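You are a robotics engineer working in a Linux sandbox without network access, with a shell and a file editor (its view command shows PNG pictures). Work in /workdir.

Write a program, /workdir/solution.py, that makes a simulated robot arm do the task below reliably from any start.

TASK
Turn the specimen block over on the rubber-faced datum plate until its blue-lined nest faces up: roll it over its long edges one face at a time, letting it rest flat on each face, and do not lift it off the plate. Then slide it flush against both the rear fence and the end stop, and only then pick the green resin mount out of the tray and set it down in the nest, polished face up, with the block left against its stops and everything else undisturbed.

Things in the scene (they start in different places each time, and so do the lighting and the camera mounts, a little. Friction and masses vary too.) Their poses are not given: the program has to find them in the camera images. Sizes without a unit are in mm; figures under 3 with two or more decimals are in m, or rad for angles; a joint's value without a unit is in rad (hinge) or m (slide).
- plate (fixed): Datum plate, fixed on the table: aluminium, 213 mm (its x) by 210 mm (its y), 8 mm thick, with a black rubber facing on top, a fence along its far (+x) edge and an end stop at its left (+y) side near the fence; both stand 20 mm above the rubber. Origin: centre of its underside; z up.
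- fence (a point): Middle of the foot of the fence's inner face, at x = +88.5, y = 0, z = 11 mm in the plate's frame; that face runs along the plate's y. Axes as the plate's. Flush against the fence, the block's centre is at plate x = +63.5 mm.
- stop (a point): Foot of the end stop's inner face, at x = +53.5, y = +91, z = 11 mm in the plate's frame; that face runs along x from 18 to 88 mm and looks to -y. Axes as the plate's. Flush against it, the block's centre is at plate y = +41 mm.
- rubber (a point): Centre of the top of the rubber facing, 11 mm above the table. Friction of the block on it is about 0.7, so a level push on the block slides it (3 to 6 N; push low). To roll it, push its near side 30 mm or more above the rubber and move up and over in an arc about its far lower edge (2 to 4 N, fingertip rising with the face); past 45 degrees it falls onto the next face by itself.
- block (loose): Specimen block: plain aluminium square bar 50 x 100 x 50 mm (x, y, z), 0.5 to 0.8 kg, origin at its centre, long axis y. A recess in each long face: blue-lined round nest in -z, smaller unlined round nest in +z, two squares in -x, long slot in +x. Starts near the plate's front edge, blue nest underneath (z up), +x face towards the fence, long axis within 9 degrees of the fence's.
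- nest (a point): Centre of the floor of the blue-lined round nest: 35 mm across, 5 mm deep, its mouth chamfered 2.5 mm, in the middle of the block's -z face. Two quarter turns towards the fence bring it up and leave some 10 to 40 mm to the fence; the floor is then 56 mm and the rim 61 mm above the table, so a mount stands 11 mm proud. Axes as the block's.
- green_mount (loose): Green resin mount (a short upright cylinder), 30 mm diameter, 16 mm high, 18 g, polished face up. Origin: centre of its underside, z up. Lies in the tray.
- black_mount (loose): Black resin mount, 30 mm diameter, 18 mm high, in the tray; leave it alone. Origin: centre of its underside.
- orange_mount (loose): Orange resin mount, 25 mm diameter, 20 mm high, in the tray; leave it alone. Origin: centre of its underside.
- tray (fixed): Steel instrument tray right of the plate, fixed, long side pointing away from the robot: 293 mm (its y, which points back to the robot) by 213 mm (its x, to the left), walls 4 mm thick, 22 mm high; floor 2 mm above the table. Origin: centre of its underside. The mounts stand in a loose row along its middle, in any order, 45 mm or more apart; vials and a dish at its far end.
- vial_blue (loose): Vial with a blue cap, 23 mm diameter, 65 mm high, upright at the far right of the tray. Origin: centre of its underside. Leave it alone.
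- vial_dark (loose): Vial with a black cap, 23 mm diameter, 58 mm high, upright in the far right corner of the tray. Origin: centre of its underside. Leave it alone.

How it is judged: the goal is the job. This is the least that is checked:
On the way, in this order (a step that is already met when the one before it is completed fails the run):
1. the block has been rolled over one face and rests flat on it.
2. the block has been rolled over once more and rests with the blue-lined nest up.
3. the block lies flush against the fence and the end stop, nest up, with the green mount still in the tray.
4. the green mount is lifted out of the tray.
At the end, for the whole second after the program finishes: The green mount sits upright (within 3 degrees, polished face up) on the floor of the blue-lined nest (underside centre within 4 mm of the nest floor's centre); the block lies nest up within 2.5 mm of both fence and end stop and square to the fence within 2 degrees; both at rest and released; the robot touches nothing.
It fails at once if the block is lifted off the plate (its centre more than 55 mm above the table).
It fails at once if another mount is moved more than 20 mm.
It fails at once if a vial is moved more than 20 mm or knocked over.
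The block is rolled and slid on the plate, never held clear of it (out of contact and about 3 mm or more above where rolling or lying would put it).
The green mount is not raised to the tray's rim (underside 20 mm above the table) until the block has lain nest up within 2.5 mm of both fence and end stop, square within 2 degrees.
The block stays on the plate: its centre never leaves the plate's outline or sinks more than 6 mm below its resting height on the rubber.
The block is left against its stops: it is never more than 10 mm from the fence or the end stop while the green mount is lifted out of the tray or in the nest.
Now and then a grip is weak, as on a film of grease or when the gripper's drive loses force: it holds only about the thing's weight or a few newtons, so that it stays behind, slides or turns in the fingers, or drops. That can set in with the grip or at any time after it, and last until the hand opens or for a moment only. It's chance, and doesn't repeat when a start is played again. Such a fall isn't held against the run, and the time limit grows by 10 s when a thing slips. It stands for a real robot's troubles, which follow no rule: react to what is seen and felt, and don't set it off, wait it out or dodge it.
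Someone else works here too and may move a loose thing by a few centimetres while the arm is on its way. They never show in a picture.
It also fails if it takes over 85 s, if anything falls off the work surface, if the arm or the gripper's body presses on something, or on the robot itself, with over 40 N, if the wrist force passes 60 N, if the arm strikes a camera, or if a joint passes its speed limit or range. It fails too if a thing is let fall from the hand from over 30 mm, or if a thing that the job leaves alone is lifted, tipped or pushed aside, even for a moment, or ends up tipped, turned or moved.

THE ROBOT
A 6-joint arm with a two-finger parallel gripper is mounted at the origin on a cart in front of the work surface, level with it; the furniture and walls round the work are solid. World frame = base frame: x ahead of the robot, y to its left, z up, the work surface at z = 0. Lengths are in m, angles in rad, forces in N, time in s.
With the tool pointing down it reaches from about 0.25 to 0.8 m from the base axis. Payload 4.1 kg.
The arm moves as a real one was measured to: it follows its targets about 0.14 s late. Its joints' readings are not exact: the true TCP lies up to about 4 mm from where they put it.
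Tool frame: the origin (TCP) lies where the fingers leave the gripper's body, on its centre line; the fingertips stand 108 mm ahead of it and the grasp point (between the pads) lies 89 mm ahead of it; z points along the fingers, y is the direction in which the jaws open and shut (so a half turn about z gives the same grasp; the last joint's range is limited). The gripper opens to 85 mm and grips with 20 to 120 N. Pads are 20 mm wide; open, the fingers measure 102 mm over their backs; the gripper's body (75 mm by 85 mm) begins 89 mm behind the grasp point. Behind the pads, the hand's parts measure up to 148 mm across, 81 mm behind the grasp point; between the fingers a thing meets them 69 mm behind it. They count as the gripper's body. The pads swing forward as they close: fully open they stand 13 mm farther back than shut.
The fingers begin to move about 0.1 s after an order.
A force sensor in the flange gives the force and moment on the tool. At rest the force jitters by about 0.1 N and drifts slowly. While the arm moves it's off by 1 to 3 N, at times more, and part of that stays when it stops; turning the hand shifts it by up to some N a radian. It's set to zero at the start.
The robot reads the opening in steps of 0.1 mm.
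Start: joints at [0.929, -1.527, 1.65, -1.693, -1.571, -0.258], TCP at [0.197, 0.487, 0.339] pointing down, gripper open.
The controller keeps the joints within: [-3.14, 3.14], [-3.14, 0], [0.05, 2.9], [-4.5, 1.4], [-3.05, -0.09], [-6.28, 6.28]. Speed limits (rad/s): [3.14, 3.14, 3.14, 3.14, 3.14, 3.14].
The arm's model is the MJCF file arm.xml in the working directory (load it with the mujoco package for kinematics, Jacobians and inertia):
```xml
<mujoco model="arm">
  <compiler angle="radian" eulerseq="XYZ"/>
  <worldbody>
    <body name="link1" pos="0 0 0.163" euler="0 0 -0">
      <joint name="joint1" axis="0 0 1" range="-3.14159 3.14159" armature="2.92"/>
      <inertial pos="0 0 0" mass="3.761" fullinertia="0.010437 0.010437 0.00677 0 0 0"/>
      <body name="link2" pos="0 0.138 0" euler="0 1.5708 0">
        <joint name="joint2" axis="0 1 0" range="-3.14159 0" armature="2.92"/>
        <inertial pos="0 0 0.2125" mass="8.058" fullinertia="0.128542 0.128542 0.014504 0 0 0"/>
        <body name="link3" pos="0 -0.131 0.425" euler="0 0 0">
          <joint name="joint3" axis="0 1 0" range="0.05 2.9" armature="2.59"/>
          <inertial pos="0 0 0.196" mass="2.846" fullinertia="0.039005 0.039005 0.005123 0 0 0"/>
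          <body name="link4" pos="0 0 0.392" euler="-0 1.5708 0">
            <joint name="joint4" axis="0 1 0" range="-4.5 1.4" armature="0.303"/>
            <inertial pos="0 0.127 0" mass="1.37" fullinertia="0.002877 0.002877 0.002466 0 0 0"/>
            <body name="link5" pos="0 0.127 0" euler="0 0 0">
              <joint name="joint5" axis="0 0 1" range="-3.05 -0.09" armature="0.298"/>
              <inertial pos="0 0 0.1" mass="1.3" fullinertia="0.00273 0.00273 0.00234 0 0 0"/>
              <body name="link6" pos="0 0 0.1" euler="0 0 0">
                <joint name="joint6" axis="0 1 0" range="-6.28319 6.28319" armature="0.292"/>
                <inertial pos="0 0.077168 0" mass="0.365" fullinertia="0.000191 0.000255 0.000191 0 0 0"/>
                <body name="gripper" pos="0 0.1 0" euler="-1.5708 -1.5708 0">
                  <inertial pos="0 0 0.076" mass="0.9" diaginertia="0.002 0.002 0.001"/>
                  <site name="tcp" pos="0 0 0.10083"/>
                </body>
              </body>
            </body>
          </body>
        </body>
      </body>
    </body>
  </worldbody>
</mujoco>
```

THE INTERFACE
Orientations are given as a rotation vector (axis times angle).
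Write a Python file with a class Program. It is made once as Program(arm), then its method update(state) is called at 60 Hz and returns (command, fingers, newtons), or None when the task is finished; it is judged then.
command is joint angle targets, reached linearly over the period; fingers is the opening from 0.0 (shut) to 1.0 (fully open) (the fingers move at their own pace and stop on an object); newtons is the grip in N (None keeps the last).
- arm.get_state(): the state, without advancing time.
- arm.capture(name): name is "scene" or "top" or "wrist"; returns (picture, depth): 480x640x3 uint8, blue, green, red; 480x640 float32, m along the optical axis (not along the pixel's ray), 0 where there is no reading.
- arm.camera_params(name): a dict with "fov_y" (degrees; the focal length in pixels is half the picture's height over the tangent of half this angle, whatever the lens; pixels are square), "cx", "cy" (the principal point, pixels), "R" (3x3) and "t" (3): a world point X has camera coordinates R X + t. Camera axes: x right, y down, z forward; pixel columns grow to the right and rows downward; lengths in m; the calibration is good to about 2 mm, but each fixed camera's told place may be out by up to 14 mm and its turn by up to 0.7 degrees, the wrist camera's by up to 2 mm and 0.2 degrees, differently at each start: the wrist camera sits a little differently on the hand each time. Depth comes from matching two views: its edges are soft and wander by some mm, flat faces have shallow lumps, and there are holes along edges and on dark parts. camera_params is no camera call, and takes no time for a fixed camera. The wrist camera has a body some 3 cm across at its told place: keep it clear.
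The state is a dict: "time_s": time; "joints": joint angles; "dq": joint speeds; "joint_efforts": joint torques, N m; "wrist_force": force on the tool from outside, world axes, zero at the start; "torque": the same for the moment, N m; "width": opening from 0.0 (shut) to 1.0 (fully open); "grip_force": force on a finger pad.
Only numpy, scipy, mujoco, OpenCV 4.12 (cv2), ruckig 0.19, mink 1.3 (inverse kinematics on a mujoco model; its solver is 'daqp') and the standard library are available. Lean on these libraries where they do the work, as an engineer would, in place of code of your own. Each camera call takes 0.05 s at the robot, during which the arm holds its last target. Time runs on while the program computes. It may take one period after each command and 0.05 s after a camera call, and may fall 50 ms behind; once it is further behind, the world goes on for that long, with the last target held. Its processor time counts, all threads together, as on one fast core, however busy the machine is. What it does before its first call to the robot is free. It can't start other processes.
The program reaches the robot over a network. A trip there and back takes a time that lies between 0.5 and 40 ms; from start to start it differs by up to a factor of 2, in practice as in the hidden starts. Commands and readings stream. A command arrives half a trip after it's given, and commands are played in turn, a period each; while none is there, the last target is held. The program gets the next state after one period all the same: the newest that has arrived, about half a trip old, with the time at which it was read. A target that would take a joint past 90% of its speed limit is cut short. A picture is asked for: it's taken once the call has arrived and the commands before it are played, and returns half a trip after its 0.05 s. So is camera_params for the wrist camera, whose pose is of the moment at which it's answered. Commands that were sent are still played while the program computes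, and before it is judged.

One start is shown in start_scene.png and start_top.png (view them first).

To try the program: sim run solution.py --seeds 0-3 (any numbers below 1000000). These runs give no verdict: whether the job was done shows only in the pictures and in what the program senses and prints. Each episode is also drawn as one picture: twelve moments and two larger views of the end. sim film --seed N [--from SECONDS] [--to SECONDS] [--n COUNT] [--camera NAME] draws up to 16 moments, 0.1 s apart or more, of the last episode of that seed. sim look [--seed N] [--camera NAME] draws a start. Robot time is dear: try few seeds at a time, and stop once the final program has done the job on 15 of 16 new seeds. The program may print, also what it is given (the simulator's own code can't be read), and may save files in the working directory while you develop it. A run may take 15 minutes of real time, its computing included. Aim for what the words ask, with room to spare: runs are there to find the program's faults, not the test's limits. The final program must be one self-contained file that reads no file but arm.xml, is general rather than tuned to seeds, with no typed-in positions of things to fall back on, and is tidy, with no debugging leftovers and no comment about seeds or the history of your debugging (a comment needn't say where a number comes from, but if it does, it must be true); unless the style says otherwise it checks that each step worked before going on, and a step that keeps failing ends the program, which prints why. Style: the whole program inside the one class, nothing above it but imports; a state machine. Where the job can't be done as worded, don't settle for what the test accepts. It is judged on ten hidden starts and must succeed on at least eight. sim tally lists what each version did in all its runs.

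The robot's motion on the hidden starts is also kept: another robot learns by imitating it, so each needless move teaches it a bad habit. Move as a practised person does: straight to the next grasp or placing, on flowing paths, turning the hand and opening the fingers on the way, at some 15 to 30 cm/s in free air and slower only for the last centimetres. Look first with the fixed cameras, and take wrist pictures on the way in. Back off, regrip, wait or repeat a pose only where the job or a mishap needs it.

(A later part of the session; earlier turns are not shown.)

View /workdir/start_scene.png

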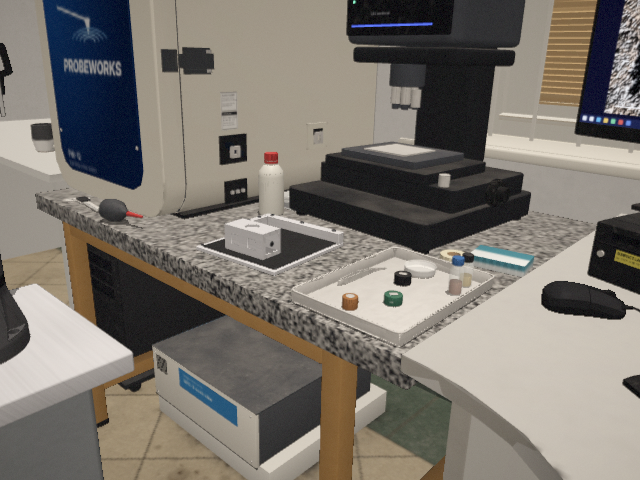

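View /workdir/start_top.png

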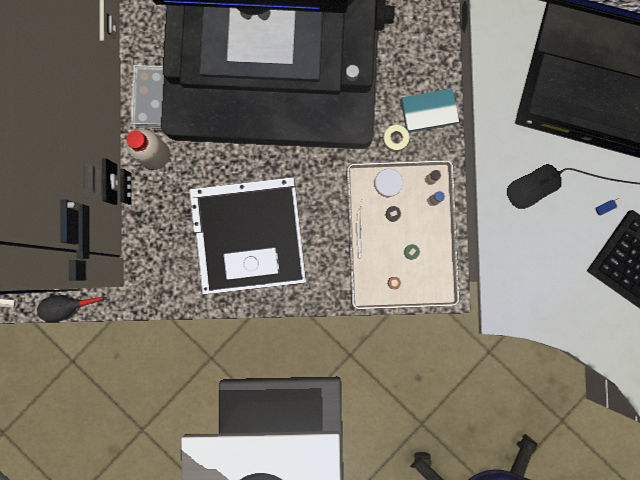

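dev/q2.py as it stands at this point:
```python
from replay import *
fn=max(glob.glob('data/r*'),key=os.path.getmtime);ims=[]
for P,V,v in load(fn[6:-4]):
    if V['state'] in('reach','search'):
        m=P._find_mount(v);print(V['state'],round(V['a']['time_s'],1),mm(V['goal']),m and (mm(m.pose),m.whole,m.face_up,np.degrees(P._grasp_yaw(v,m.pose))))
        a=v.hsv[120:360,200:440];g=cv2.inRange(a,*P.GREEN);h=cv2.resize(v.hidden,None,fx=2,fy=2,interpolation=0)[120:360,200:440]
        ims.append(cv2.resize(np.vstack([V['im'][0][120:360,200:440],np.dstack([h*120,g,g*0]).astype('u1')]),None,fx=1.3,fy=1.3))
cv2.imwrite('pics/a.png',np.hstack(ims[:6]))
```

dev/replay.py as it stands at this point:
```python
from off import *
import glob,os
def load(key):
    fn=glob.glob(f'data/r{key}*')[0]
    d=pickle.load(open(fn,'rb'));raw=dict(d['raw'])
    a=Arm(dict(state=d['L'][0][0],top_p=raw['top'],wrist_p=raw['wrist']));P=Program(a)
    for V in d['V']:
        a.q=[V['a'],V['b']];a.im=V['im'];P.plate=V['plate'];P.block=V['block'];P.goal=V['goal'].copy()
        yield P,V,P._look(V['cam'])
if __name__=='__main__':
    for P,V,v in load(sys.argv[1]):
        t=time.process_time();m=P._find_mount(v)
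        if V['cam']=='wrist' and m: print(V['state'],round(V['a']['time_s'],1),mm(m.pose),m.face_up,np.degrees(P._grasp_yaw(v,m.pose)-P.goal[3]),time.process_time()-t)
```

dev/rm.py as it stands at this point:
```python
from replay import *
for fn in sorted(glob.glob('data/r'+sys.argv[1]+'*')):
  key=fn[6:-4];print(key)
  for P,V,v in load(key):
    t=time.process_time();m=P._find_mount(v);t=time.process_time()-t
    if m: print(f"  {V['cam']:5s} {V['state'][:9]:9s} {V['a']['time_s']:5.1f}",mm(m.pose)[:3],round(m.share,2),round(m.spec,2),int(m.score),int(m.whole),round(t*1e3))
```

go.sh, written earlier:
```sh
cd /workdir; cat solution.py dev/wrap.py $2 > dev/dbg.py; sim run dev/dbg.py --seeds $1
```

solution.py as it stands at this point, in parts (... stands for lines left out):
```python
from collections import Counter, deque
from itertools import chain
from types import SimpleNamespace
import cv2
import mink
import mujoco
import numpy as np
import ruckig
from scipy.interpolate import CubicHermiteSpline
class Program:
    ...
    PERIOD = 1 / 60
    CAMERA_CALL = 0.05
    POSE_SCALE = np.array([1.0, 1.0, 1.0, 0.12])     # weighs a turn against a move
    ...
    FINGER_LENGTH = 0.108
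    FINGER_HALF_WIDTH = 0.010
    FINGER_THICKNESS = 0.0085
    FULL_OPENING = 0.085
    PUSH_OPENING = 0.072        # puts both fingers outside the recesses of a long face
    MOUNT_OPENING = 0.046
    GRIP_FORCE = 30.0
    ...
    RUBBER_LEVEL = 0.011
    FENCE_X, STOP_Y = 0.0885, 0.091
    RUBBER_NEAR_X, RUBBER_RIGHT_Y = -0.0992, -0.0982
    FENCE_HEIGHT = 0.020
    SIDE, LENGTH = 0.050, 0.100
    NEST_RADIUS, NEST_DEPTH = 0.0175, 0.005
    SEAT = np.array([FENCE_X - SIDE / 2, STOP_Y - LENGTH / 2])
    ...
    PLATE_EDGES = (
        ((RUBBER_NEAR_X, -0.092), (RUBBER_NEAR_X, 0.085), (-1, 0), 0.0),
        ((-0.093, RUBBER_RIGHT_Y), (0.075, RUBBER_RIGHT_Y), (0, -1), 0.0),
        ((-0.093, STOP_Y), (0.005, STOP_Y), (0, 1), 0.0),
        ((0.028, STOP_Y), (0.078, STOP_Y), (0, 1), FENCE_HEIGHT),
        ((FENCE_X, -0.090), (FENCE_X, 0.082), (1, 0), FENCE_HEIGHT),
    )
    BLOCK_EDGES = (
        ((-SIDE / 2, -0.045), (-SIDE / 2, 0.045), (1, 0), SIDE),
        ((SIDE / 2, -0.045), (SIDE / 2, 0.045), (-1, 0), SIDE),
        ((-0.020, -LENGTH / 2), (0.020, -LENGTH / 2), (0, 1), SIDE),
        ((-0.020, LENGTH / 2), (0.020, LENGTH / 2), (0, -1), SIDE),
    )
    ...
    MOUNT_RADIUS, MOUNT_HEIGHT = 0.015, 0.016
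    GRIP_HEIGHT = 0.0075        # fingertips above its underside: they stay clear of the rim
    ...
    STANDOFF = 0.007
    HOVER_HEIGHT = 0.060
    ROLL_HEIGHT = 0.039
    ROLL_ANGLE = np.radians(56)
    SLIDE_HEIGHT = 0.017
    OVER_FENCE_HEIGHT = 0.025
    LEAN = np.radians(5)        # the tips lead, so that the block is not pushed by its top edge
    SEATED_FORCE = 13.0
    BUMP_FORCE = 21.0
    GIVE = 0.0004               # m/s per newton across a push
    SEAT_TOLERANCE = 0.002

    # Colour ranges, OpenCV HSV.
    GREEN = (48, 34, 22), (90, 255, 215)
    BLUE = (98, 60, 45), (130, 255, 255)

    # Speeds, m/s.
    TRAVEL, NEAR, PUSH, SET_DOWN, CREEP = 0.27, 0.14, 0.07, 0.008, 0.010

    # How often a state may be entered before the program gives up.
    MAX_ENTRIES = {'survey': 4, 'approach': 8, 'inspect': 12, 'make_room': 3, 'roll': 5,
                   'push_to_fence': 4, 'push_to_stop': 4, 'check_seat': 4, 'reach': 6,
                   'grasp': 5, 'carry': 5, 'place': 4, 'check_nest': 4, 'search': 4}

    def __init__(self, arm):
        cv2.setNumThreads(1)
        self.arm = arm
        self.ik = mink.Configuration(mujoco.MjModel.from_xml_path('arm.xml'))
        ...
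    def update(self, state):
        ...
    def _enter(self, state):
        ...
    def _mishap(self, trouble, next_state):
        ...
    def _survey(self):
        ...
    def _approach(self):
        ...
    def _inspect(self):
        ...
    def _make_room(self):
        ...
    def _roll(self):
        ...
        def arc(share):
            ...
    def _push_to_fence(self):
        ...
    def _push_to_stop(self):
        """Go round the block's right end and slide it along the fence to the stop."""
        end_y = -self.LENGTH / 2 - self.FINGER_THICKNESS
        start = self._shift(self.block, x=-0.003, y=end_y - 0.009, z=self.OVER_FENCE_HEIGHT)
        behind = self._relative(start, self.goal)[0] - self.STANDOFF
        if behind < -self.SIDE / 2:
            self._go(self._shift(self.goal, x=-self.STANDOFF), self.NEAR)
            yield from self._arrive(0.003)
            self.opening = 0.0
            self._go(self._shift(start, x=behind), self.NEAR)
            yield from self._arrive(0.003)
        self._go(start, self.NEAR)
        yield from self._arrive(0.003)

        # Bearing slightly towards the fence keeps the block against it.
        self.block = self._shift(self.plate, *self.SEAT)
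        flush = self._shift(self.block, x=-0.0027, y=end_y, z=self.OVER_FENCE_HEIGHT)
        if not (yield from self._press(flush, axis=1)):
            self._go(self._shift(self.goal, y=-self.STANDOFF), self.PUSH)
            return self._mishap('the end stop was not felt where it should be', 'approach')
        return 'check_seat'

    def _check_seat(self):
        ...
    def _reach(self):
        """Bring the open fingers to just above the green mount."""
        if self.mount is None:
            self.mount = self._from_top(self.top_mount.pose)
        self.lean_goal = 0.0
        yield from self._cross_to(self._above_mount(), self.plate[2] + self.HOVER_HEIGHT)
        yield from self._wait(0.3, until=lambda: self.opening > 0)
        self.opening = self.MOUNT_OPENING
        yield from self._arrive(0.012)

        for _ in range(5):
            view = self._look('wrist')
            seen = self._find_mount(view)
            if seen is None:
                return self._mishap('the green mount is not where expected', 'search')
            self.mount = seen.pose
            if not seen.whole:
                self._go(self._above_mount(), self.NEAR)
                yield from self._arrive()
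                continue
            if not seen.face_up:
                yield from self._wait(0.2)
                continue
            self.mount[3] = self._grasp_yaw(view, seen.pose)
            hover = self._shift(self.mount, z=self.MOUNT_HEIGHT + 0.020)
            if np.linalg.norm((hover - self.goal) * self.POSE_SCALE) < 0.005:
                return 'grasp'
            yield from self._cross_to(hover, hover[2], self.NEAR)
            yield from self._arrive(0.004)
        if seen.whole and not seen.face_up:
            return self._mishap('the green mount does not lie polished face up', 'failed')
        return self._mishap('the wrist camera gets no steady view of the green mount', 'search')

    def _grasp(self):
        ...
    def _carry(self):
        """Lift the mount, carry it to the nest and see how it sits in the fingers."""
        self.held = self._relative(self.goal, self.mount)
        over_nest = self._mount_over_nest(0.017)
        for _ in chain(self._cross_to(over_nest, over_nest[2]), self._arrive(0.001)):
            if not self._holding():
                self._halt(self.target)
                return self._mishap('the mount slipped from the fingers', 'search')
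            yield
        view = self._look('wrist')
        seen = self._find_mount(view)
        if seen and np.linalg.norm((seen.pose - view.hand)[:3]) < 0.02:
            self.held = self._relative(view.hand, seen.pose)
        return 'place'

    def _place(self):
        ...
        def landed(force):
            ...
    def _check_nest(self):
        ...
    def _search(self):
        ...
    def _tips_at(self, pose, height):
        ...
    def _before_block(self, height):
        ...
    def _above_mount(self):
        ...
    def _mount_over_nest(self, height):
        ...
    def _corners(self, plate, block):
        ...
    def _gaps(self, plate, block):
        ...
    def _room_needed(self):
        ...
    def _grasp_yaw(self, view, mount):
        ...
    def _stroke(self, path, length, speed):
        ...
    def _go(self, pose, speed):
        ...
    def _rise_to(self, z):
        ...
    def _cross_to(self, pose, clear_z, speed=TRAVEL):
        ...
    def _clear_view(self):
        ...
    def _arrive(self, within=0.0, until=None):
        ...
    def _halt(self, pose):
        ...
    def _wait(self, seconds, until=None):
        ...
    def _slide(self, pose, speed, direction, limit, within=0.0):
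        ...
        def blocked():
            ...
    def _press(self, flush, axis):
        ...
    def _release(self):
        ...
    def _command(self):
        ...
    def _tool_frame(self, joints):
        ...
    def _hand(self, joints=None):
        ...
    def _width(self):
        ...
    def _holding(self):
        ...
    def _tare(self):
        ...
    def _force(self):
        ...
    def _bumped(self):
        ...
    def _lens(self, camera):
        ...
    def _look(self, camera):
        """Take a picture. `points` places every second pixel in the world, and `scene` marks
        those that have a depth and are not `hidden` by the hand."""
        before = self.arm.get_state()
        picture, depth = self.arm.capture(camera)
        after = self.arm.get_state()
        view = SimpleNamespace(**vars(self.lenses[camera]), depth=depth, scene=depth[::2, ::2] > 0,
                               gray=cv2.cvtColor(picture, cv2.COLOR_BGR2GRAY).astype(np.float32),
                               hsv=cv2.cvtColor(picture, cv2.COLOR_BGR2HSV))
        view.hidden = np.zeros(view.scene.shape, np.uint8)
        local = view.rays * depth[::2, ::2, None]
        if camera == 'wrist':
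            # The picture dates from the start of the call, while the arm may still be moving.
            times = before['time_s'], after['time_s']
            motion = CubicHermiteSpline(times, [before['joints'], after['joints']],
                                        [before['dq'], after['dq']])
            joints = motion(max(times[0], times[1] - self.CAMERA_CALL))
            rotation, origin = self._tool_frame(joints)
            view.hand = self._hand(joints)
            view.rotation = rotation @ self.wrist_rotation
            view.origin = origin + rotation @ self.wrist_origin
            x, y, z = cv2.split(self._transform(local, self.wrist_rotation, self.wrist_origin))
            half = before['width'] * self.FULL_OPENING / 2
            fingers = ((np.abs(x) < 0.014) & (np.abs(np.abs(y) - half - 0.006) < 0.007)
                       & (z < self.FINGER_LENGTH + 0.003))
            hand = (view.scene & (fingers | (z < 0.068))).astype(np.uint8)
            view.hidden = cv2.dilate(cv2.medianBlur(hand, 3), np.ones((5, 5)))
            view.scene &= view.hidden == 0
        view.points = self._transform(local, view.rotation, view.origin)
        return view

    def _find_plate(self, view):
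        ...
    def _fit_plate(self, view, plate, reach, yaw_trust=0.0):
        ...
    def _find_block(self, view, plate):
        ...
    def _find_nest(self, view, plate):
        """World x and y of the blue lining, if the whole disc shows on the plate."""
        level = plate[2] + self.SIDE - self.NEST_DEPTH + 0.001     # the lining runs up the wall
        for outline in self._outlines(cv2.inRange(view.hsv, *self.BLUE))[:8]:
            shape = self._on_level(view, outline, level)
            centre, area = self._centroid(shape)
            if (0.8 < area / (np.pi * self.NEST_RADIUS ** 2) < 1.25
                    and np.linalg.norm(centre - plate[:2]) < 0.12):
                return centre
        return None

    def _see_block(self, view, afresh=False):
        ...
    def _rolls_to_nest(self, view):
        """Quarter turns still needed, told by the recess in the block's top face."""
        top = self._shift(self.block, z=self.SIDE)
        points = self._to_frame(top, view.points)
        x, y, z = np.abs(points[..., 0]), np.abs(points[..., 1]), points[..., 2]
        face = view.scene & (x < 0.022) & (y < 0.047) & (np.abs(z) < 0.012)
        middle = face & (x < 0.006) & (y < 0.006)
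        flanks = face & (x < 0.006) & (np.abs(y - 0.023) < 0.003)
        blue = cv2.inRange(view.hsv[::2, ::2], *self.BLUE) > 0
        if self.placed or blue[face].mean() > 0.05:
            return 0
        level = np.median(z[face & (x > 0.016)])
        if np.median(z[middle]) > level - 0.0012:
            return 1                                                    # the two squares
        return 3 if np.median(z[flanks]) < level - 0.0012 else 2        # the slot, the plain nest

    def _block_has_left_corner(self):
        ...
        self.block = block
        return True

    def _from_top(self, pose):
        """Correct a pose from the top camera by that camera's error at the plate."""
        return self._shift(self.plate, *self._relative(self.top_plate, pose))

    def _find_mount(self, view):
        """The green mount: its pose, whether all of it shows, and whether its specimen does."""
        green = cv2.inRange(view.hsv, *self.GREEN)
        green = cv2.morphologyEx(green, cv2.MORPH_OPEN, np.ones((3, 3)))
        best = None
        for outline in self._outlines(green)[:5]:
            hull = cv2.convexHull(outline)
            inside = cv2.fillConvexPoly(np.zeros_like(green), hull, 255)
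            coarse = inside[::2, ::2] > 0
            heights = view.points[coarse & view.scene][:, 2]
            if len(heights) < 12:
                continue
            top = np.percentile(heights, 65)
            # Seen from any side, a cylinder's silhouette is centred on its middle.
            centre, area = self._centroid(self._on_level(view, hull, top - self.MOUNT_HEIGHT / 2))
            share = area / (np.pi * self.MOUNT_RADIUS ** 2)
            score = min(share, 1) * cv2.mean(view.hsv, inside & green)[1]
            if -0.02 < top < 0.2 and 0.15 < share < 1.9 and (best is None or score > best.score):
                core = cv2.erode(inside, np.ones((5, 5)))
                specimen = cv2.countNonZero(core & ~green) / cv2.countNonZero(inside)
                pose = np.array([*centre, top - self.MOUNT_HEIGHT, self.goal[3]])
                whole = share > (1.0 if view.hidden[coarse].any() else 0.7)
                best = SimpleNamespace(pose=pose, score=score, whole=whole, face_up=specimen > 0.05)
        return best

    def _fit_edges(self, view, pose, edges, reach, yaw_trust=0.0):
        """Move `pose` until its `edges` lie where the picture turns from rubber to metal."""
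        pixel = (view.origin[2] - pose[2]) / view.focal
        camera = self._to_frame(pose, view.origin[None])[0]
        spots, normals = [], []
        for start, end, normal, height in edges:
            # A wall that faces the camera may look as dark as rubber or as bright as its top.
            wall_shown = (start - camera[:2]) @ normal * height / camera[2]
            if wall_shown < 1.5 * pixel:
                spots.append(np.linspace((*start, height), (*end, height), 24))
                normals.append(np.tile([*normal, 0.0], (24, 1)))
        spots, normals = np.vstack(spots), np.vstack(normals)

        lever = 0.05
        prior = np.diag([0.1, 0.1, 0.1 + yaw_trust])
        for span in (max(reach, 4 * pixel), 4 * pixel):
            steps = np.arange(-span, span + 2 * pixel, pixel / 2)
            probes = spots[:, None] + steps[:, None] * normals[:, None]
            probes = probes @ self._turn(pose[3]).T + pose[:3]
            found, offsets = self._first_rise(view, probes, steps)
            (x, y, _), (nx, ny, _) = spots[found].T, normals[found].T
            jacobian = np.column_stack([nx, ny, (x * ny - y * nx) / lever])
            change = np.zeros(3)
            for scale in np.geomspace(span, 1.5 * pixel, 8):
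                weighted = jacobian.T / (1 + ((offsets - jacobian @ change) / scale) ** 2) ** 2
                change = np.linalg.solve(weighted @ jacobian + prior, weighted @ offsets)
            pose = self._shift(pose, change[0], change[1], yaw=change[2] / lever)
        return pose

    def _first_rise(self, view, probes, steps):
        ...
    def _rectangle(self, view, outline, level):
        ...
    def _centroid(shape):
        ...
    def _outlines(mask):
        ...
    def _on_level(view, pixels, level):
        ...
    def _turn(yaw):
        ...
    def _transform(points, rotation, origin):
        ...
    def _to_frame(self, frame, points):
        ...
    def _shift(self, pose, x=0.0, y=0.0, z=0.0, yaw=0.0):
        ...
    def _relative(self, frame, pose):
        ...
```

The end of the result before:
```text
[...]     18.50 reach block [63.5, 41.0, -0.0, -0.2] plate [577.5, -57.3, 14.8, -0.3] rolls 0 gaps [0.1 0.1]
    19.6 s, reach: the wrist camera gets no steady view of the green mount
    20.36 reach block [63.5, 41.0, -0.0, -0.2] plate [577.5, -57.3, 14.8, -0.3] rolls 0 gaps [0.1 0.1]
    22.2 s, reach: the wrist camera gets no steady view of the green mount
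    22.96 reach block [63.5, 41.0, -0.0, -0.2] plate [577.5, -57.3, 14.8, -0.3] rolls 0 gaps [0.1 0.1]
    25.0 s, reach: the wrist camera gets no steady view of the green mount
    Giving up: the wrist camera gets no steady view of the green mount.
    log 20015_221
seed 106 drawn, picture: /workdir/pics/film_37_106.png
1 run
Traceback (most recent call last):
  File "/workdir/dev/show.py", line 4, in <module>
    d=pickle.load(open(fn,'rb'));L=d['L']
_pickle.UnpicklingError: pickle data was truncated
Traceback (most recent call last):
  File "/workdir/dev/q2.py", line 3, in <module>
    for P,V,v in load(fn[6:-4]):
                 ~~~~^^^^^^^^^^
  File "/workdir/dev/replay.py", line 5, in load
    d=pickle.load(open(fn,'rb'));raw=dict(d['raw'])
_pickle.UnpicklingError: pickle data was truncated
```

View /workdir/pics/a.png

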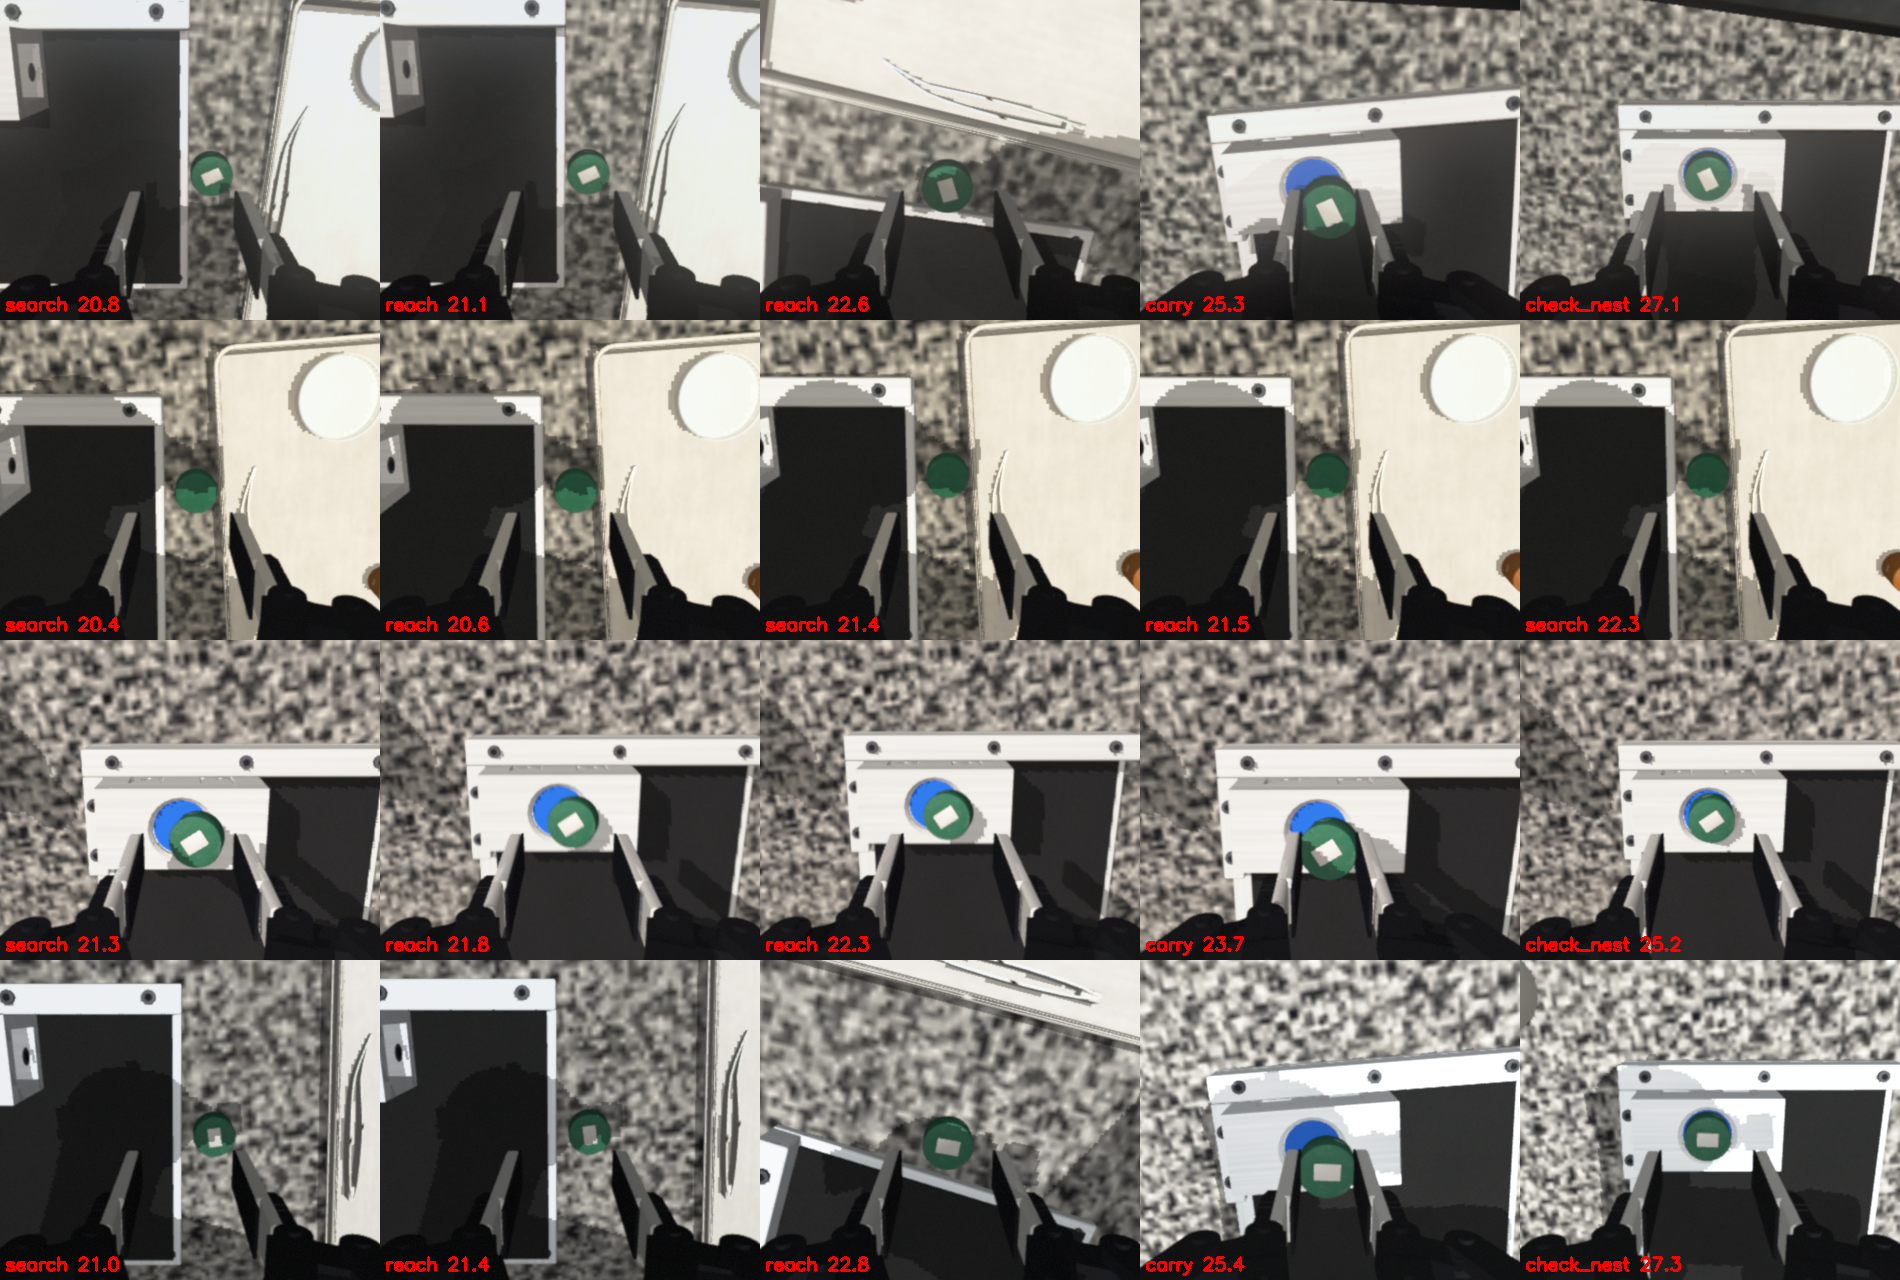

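```bash
cd /workdir; rm data/r20015*; cat > dev/stop.py <<'E'

_B2=Program
class Program(_B2):
    def _mishap(s,t,n): return super()._mishap(t,'failed')
E
sh dev/go.sh 106 dev/stop.py | tail -5; python dev/q2.py
```

View /workdir/pics/a.png

```text
    15.2 s, reach: the wrist camera gets no steady view of the green mount
    Giving up: the wrist camera gets no steady view of the green mount.
    log 20095_276
seed 106 drawn, picture: /workdir/pics/film_38_106.png
1 run
reach 14.0 [ 587.06 -310.15   76.6    -0.39] (array([ 592.33, -311.95,    5.8 ,   -0.39]), False, True, np.float64(-0.39355076995691934))
reach 14.3 [ 584.33 -311.89   80.8    -0.39] (array([ 593.9 , -310.62,    5.95,   -0.39]), False, True, np.float64(-0.39355076995691934))
reach 14.6 [ 585.9  -310.56   80.95   -0.39] (array([ 593.27, -310.52,    5.92,   -0.39]), False, True, np.float64(-0.39355076995691934))
reach 14.8 [ 585.27 -310.45   80.92   -0.39] (array([ 593.46, -310.58,    5.92,   -0.39]), False, True, np.float64(-0.39355076995691934))
reach 15.0 [ 585.46 -310.52   80.92   -0.39] (array([ 593.28, -310.69,    5.96,   -0.39]), False, True, np.float64(-0.39355076995691934))
```

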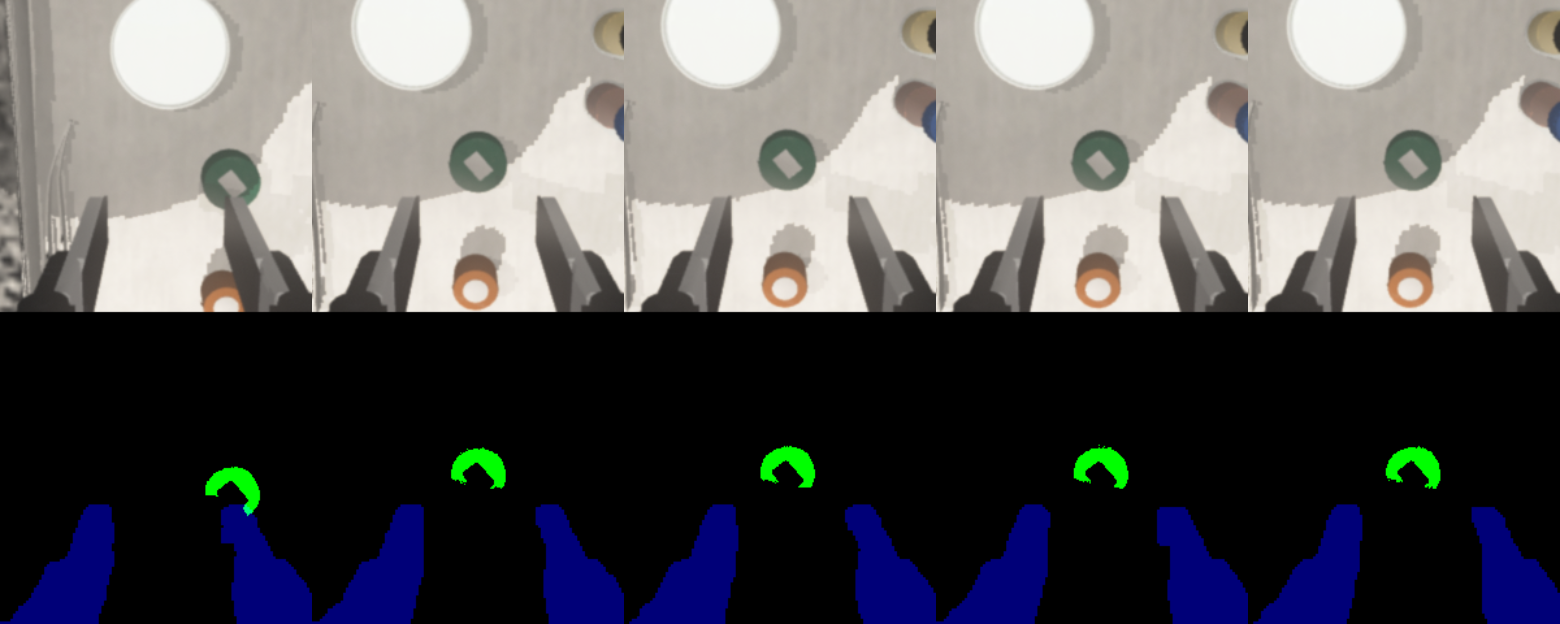

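```bash
cd /workdir; cat > dev/q3.py <<'E'
from replay import *
ims=[]
for fn in sorted(glob.glob('data/r*')):
  key=fn[6:-4]
  if key.startswith('178'):continue
  n=0
  for P,V,v in load(key):
    if V['cam']!='wrist' or V['state'] not in('reach','carry','check_nest'):continue
    m=P._find_mount(v)
    if not m: continue
    top=m.pose[2]+.016;pts=v.points[v.scene&(abs(v.points[...,2]-top)<.004)];c=m.pose[:2]
    for _ in range(4):
        q=pts[np.linalg.norm(pts[:,:2]-c,axis=1)<.02];c=q[:,:2].mean(0)
    pix=(v.origin[2]-top)/v.focal*2
    print(key,V['state'][:5],int(m.whole),(c-m.pose[:2])*1e3,round(len(q)*pix**2/707e-6,2))
    if key[:5] in('20095','18552','18241','18720','18554','19234') and n<5:
        n+=1;im=cv2.GaussianBlur(V['im'][0].astype('f4'),(0,0),.8)[180:340,260:420];e=im[...,1]-np.maximum(im[...,0],im[...,2])
        ims.append(np.vstack([im.astype('u1'),cv2.applyColorMap(np.clip((e+10)*255/40,0,255).astype('u1'),cv2.COLORMAP_TURBO)]))
while len(ims)%10:ims.append(ims[0]*0)
cv2.imwrite('pics/a.png',np.vstack([np.hstack(ims[k:k+10]) for k in range(0,len(ims),10)]))
E
python dev/q3.py
```

View /workdir/pics/a.png

```text
18063_344 reach 1 [1.62 0.8 ] 0.85
18063_344 reach 1 [ 1.41 -0.09] 0.8
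18063_344 carry 1 [ 2.78 -1.05] 0.66
18063_344 check 1 [ 1.42 -0.13] 0.84
18241_398 reach 0 [ 3.02 -1.09] 0.56
18241_398 reach 1 [ 2.11 -0.33] 0.8
18241_398 carry 1 [ 2.9  -1.57] 0.66
18241_398 check 1 [ 2.1  -0.35] 0.81
18242_399 reach 0 [ 1.75 -2.92] 0.2
18242_399 reach 1 [1.57 0.17] 0.83
18242_399 reach 1 [1.97 0.19] 0.8
18242_399 carry 1 [ 3.07 -1.13] 0.66
18242_399 check 1 [ 1.81 -0.02] 0.84
18264_396 reach 1 [3.31 0.6 ] 0.65
18264_396 reach 1 [ 1.6  -0.14] 0.82
18264_396 carry 1 [ 2.75 -1.04] 0.64
18264_396 check 1 [ 1.99 -0.16] 0.83
18552_555 reach 0 [4.27 1.06] 0.47
18552_555 reach 1 [2.14 0.37] 0.83
18552_555 reach 1 [1.96 0.29] 0.81
18552_555 carry 1 [ 3.03 -1.97] 0.62
18552_555 check 1 [1.77 0.33] 0.82
18554_557 reach 1 [ 2.43 -0.06] 0.74
18554_557 reach 1 [ 1.96 -0.2 ] 0.81
18554_557 carry 1 [ 3.11 -1.  ] 0.66
18554_557 check 1 [1.91 0.25] 0.82
18555_562 reach 0 [ 2.53 -2.75] 0.35
18555_562 reach 1 [ 1.52 -0.  ] 0.82
18555_562 carry 1 [ 2.69 -1.74] 0.66
18555_562 check 1 [ 1.53 -0.07] 0.84
18562_556 reach 0 [ 2.48 -2.16] 0.1
18562_556 reach 1 [1.54 0.3 ] 0.84
18562_556 reach 1 [1.9  0.16] 0.81
18562_556 carry 1 [ 3.2  -0.62] 0.63
18562_556 check 1 [2.24 0.07] 0.82
18720_588 reach 0 [ 3.44 -1.38] 0.14
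18720_588 reach 1 [ 1.37 -0.  ] 0.84
18720_588 reach 1 [1.46 0.11] 0.81
18720_588 reach 1 [1.01 0.03] 0.82
18720_588 reach 1 [1.4  0.35] 0.81
18720_588 carry 1 [ 2.96 -1.43] 0.65
18720_588 check 1 [1.85 0.32] 0.85
19187_864 reach 1 [2.66 0.57] 0.73
19187_864 reach 1 [1.73 0.06] 0.82
19187_864 reach 1 [ 1.98 -0.8 ] 0.86
19187_864 reach 1 [ 1.95 -0.62] 0.92
19187_864 reach 1 [ 1.66 -0.08] 0.91
19187_864 reach 1 [ 1.71 -0.45] 0.93
19208_865 reach 1 [3.99 1.73] 0.59
19208_865 reach 1 [ 1.85 -0.19] 0.81
19208_865 reach 1 [1.41 0.68] 0.87
19208_865 reach 1 [ 0.47 -1.96] 0.82
19208_865 carry 1 [ 2.63 -1.95] 0.64
19208_865 check 1 [ 2.04 -0.1 ] 0.83
19214_862 reach 1 [3.06 3.31] 0.82
19214_862 reach 1 [1.32 0.32] 0.84
19214_862 reach 1 [ 2.34 -0.29] 0.79
19214_862 reach 1 [ 1.32 -0.06] 0.79
19214_862 carry 1 [ 2.93 -0.69] 0.65
19214_862 check 1 [1.73 0.14] 0.83
19234_861 reach 0 [5.18 4.36] 0.52
19234_861 reach 1 [2.52 0.05] 0.86
19234_861 reach 1 [2.3  0.42] 0.84
19234_861 reach 1 [1.82 0.84] 0.87
19234_861 reach 1 [ 0.69 -2.13] 0.81
19234_861 carry 1 [ 3.23 -0.43] 0.62
19234_861 check 1 [2.05 0.56] 0.82
19621_23 reach 1 [1.88 1.18] 0.8
19621_23 reach 1 [2.05 0.36] 0.78
19621_23 carry 1 [ 2.74 -2.58] 0.65
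19621_23 check 1 [ 1.91 -0.03] 0.83
19627_20 reach 1 [2.36 0.62] 0.86
19627_20 reach 1 [ 1.95 -0.43] 0.82
19627_20 carry 1 [ 3.37 -0.28] 0.62
19627_20 check 1 [2.37 0.48] 0.83
20095_276 reach 0 [2.25 3.33] 0.67
20095_276 reach 0 [-2.05  0.89] 0.84
20095_276 reach 0 [-1.32  0.86] 0.83
20095_276 reach 0 [-1.46  0.81] 0.83
20095_276 reach 0 [-1.28  0.78] 0.83
```

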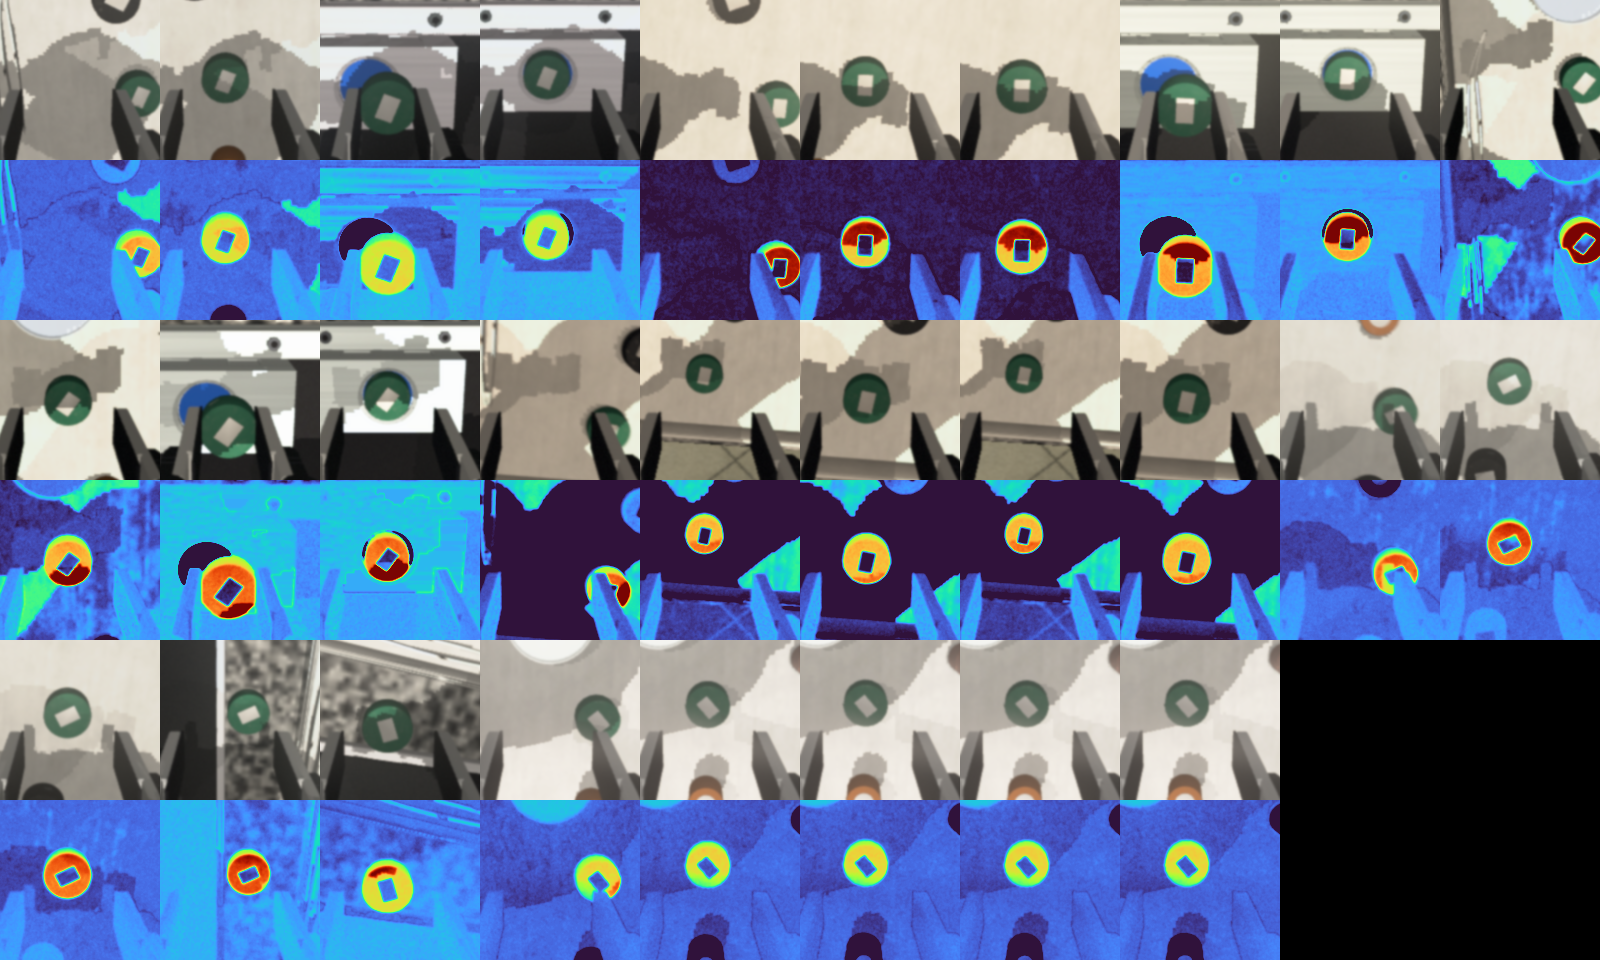

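```bash
cd /workdir; python - <<'E'
s=open('solution.py').read()
def rep(a,b):
    global s
    assert s.count(a)==1,(a,s.count(a)); s=s.replace(a,b)
def sect(a,b,new):
    global s
    i=s.index(a);j=s.index(b,i);s=s[:i]+new+s[j:]
sect("    # Colour ranges","    # Speeds","")
rep("""                               gray=cv2.cvtColor(picture, cv2.COLOR_BGR2GRAY).astype(np.float32),
                               hsv=cv2.cvtColor(picture, cv2.COLOR_BGR2HSV))
""","""                               gray=cv2.cvtColor(picture, cv2.COLOR_BGR2GRAY).astype(np.float32))
        # Differences between colour channels outlast haze and shadow better than saturation.
        blue, green, red = cv2.split(cv2.GaussianBlur(picture, (3, 3), 0))
        view.greenness = cv2.subtract(green, cv2.max(blue, red))
        view.blue = (cv2.subtract(blue, cv2.max(green, red)) > 8 + 0.08 * view.gray).astype(np.uint8)
""")
rep("""        view.blue = (cv2.subtract(blue, cv2.max(green, red)) > 8 + 0.08 * view.gray).astype(np.uint8)
""","""        view.blue = np.uint8(cv2.subtract(blue, cv2.max(green, red)) > 8 + 0.1 * view.gray)
""")
rep("self._outlines(cv2.inRange(view.hsv, *self.BLUE))[:8]","self._outlines(view.blue)[:8]")
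rep("        blue = cv2.inRange(view.hsv[::2, ::2], *self.BLUE) > 0\n","")
rep("blue[face].mean()","view.blue[::2, ::2][face].mean()")
sect("    def _find_mount","    def _fit_edges",'''    def _find_mount(self, view):
        """The best sighting of the green mount, or None."""
        sightings = []
        for contrast in (0.035, 0.06, 0.018):
            green = np.uint8(view.greenness > 2 + contrast * view.gray)
            green = cv2.morphologyEx(green, cv2.MORPH_OPEN, np.ones((3, 3)))
            blobs = (self._measure_mount(view, green, blob) for blob in self._outlines(green)[:6])
            sightings += filter(None, blobs)
            best = max(sightings, key=lambda seen: seen.score, default=None)
            if best and 0.85 < best.share < 1.35:
                break
        return best

    def _measure_mount(self, view, green, outline):
        """A green blob taken as the mount: its pose, its area as a share of the polished
        face, and whether the specimen in that face shows. None if it cannot be the mount."""
        hull = cv2.convexHull(outline)
        inside = cv2.fillConvexPoly(np.zeros_like(green), hull, 1)
        heights = view.points[(inside[::2, ::2] > 0) & view.scene][:, 2]
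        if len(heights) < 12:
            return None
        top = np.percentile(heights, 65)
        # Seen from any side, a cylinder's silhouette is centred on its middle.
        centre, area = self._centroid(self._on_level(view, hull, top - self.MOUNT_HEIGHT / 2))
        share = area / (np.pi * self.MOUNT_RADIUS ** 2)
        tint = cv2.mean(view.greenness, inside & green)[0] / cv2.mean(view.gray, inside & green)[0]
        if not (-0.02 < top < 0.2 and 0.15 < share < 1.7 and tint > 0.06):
            return None
        core = cv2.erode(inside, np.ones((5, 5)))
        specimen = np.count_nonzero(core > green) / np.count_nonzero(inside)
        return SimpleNamespace(pose=np.array([*centre, top - self.MOUNT_HEIGHT, self.goal[3]]),
                               share=share, face_up=specimen > 0.04,spec=specimen,tint=tint,
                               score=np.sqrt(tint) * min(share / 1.1, 1.1 / share) ** 2)

''')
rep("            if not seen.whole:\n","            if seen.share < 0.6:        # partly behind a finger\n")
rep("if seen.whole and not seen.face_up:","if seen.share >= 0.6 and not seen.face_up:")
rep("if seen and np.linalg.norm((seen.pose - view.hand)","if seen and seen.share > 1 and np.linalg.norm((seen.pose - view.hand)")
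open('solution.py','w').write(s)
E
cat > dev/rm.py <<'E'
from replay import *
for fn in sorted(glob.glob('data/r*')):
  key=fn[6:-4]
  if key.startswith('178'):continue
  out=[];nest=[]
  for P,V,v in load(key):
    t=time.process_time();m=P._find_mount(v);t=time.process_time()-t
    if m: out.append(f"{V['cam'][0]}:{V['state'][:3]} {m.share:.2f}/{m.spec:.2f}/{m.tint:.2f}"+(f" z{m.pose[2]*1e3:.0f},y{m.pose[1]*1e3:.0f}" if V['cam']=='top' else ''))
    if V['cam']=='top' and V['state']=='survey': tp=P._find_plate(v)
    pl=tp if V['cam']=='top' else P.plate
    if V['state'] in('inspect','check_seat','grasp'):
        n=P._find_nest(v,pl)
        if n is not None:
            a=max(P._centroid(P._on_level(v,o,pl[2]+.046))[1] for o in P._outlines(v.blue)[:8] if np.linalg.norm(P._centroid(P._on_level(v,o,pl[2]+.046))[0]-n)<.002)/962e-6
            nest.append(f"{V['state'][:3]} {a:.2f} {mm(P._relative(pl,np.r_[n,pl[2:]]))[:2]}")
  print(key,' | '.join(out[:8]));print('      ',' | '.join(nest[-3:]))
E
python dev/rm.py
```

```text
18063_344 t:sur 1.00/0.12/0.20 z6,y-300 | t:rea 1.00/0.12/0.20 z4,y-301 | w:rea 1.21/0.14/0.22 | w:rea 1.18/0.14/0.23 | w:car 1.20/0.14/0.23 | w:che 1.10/0.15/0.22
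       ins 0.91 [41.36 18.89] | che 0.91 [63.17 40.73] | gra 0.89 [63.82 41.05]
18241_398 t:sur 1.04/0.10/0.19 z-14,y-291 | t:rea 1.04/0.10/0.19 z-12,y-291 | w:rea 1.02/0.19/0.18 | w:rea 1.11/0.16/0.20 | w:car 1.15/0.15/0.20 | w:che 1.08/0.16/0.17
       ins 0.91 [ 37.32 -17.32] | che 0.91 [62.43 40.9 ] | gra 0.91 [63.76 40.89]
18242_399 t:sur 0.97/0.13/0.19 z7,y-308 | t:rea 0.97/0.13/0.19 z7,y-308 | w:rea 0.73/0.15/0.23 | w:rea 1.20/0.15/0.24 | w:rea 1.22/0.14/0.24 | w:car 1.23/0.14/0.25 | w:che 1.13/0.15/0.24
       ins 0.91 [ 27.54 -16.16] | che 0.91 [63.23 40.89] | gra 0.90 [63.74 41.5 ]
18245_394 t:sur 0.96/0.16/0.24 z-7,y-309 | t:sur 0.96/0.16/0.24 z-8,y-309
       che 0.90 [63.43 41.07] | che 0.90 [63.37 40.9 ] | che 0.90 [63.45 40.91]
18264_396 t:sur 0.97/0.14/0.22 z6,y-292 | w:ins 0.55/0.00/0.27 | w:app 0.20/0.00/0.24 | t:rea 0.97/0.14/0.22 z7,y-291 | w:rea 1.16/0.15/0.24 | w:rea 1.14/0.15/0.26 | w:car 1.23/0.14/0.27 | w:che 1.13/0.15/0.25
       ins 0.92 [34.82 -6.55] | che 0.92 [60.85 41.21] | gra 0.91 [63.82 41.67]
18552_555 t:sur 0.96/0.16/0.24 z-7,y-309 | t:rea 0.96/0.16/0.24 z-7,y-309 | w:rea 0.88/0.18/0.20 | w:rea 1.10/0.17/0.22 | w:rea 1.12/0.16/0.23 | w:car 1.20/0.15/0.24 | w:che 1.11/0.16/0.23
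       ins 0.89 [32.07 -9.14] | che 0.90 [63.  41.1] | gra 0.86 [64.07 41.01]
18554_557 t:sur 1.04/0.09/0.20 z-5,y-285 | t:rea 1.05/0.09/0.20 z-6,y-285 | w:rea 1.17/0.14/0.28 | w:rea 1.16/0.15/0.28 | w:car 1.23/0.15/0.28 | w:che 1.12/0.15/0.27
       ins 0.91 [ 29.29 -21.32] | che 0.90 [63.05 41.57] | gra 0.91 [63.56 41.14]
18555_562 t:sur 0.99/0.13/0.21 z-1,y-298 | t:rea 0.99/0.13/0.21 z1,y-298 | w:rea 0.88/0.19/0.24 | w:rea 1.17/0.14/0.25 | w:car 1.22/0.14/0.24 | w:che 1.11/0.15/0.23
       ins 0.93 [32.64 20.45] | che 0.93 [63.63 41.86] | gra 0.92 [63.38 41.59]
18562_556 t:sur 0.95/0.14/0.14 z4,y-317 | t:rea 0.96/0.14/0.14 z4,y-317 | w:rea 0.48/0.10/0.20 | w:sea 1.11/0.14/0.23 | w:rea 1.12/0.14/0.23 | w:rea 1.17/0.14/0.25 | w:car 1.21/0.14/0.27 | w:che 1.09/0.15/0.25
       ins 0.91 [43.16 -2.99] | che 0.92 [63.08 41.19] | gra 0.92 [64.03 41.74]
18720_588 t:sur 1.01/0.10/0.22 z6,y-306 | t:rea 1.02/0.10/0.22 z4,y-306 | w:rea 0.62/0.13/0.24 | w:sea 1.05/0.16/0.29 | w:rea 1.06/0.16/0.29 | w:rea 1.12/0.16/0.30 | w:sea 1.06/0.16/0.29 | w:rea 1.06/0.16/0.29
       che 0.90 [63.03 41.5 ] | gra 0.87 [64.   41.52] | gra 0.87 [64.   41.52]
19187_864 t:sur 0.90/0.16/0.20 z-5,y-289 | w:che 0.36/0.00/0.27 | w:rea 1.14/0.16/0.28 | w:rea 1.15/0.14/0.28 | w:sea 1.22/0.00/0.32 | w:rea 1.21/0.00/0.32 | w:sea 1.18/0.00/0.31 | w:rea 1.18/0.00/0.31
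       ins 0.89 [ 36.4 -23.8] | che 0.90 [63.1  41.14] | gra 0.89 [63.97 41.25]
19208_865 t:sur 0.98/0.14/0.20 z-6,y-288 | w:rea 1.16/0.20/0.23 | w:rea 1.17/0.14/0.23 | w:sea 1.20/0.13/0.23 | w:rea 1.19/0.13/0.23 | w:rea 1.22/0.14/0.24 | w:car 1.19/0.14/0.24 | w:che 1.07/0.15/0.23
       che 0.92 [63.17 41.36] | gra 0.94 [63.95 41.21] | gra 0.95 [63.88 41.25]
19214_862 t:sur 1.00/0.13/0.20 z1,y-305 | w:rea 1.10/0.17/0.22 | w:rea 1.14/0.15/0.25 | w:sea 1.18/0.15/0.25 | w:rea 1.15/0.16/0.24 | w:rea 1.11/0.15/0.24 | w:car 1.19/0.15/0.26 | w:che 1.12/0.15/0.25
       ins 0.92 [19.57  8.33] | che 0.93 [62.98 42.07] | gra 0.91 [63.91 41.57]
19234_861 t:sur 1.00/0.14/0.21 z2,y-310 | w:rea 1.04/0.26/0.17 | w:rea 1.07/0.16/0.18 | w:rea 1.08/0.16/0.18 | w:sea 1.16/0.14/0.22 | w:rea 1.16/0.14/0.22 | w:rea 1.16/0.15/0.20 | w:car 1.17/0.15/0.18
       che 0.91 [62.56 41.16] | gra 0.90 [63.91 41.28] | gra 1.12 [-110.8  -33.5]
19621_23 t:sur 0.90/0.16/0.20 z-5,y-289 | w:che 0.39/0.00/0.27 | w:rea 1.24/0.13/0.28 | w:rea 1.19/0.15/0.29 | w:car 1.23/0.15/0.29 | w:che 1.11/0.15/0.28
       ins 0.88 [35.17 -8.87] | che 0.90 [63.22 41.14] | gra 0.89 [63.97 41.25]
19627_20 t:sur 1.00/0.14/0.21 z2,y-310 | w:rea 1.05/0.16/0.18 | w:rea 1.07/0.16/0.18 | w:car 1.17/0.15/0.18 | w:che 1.08/0.16/0.18
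       ins 0.90 [38.88 24.74] | che 0.91 [62.64 40.95] | gra 0.90 [63.91 41.28]
20095_276 t:sur 1.01/0.12/0.20 z-11,y-318 | w:che 0.33/0.00/0.19 | w:rea 1.03/0.22/0.13 | w:rea 1.03/0.18/0.13 | w:rea 1.03/0.18/0.13 | w:rea 1.03/0.18/0.13 | w:rea 1.04/0.18/0.13
       ins 0.90 [ 44.11 -26.59] | che 0.90 [62.63 41.15]
```

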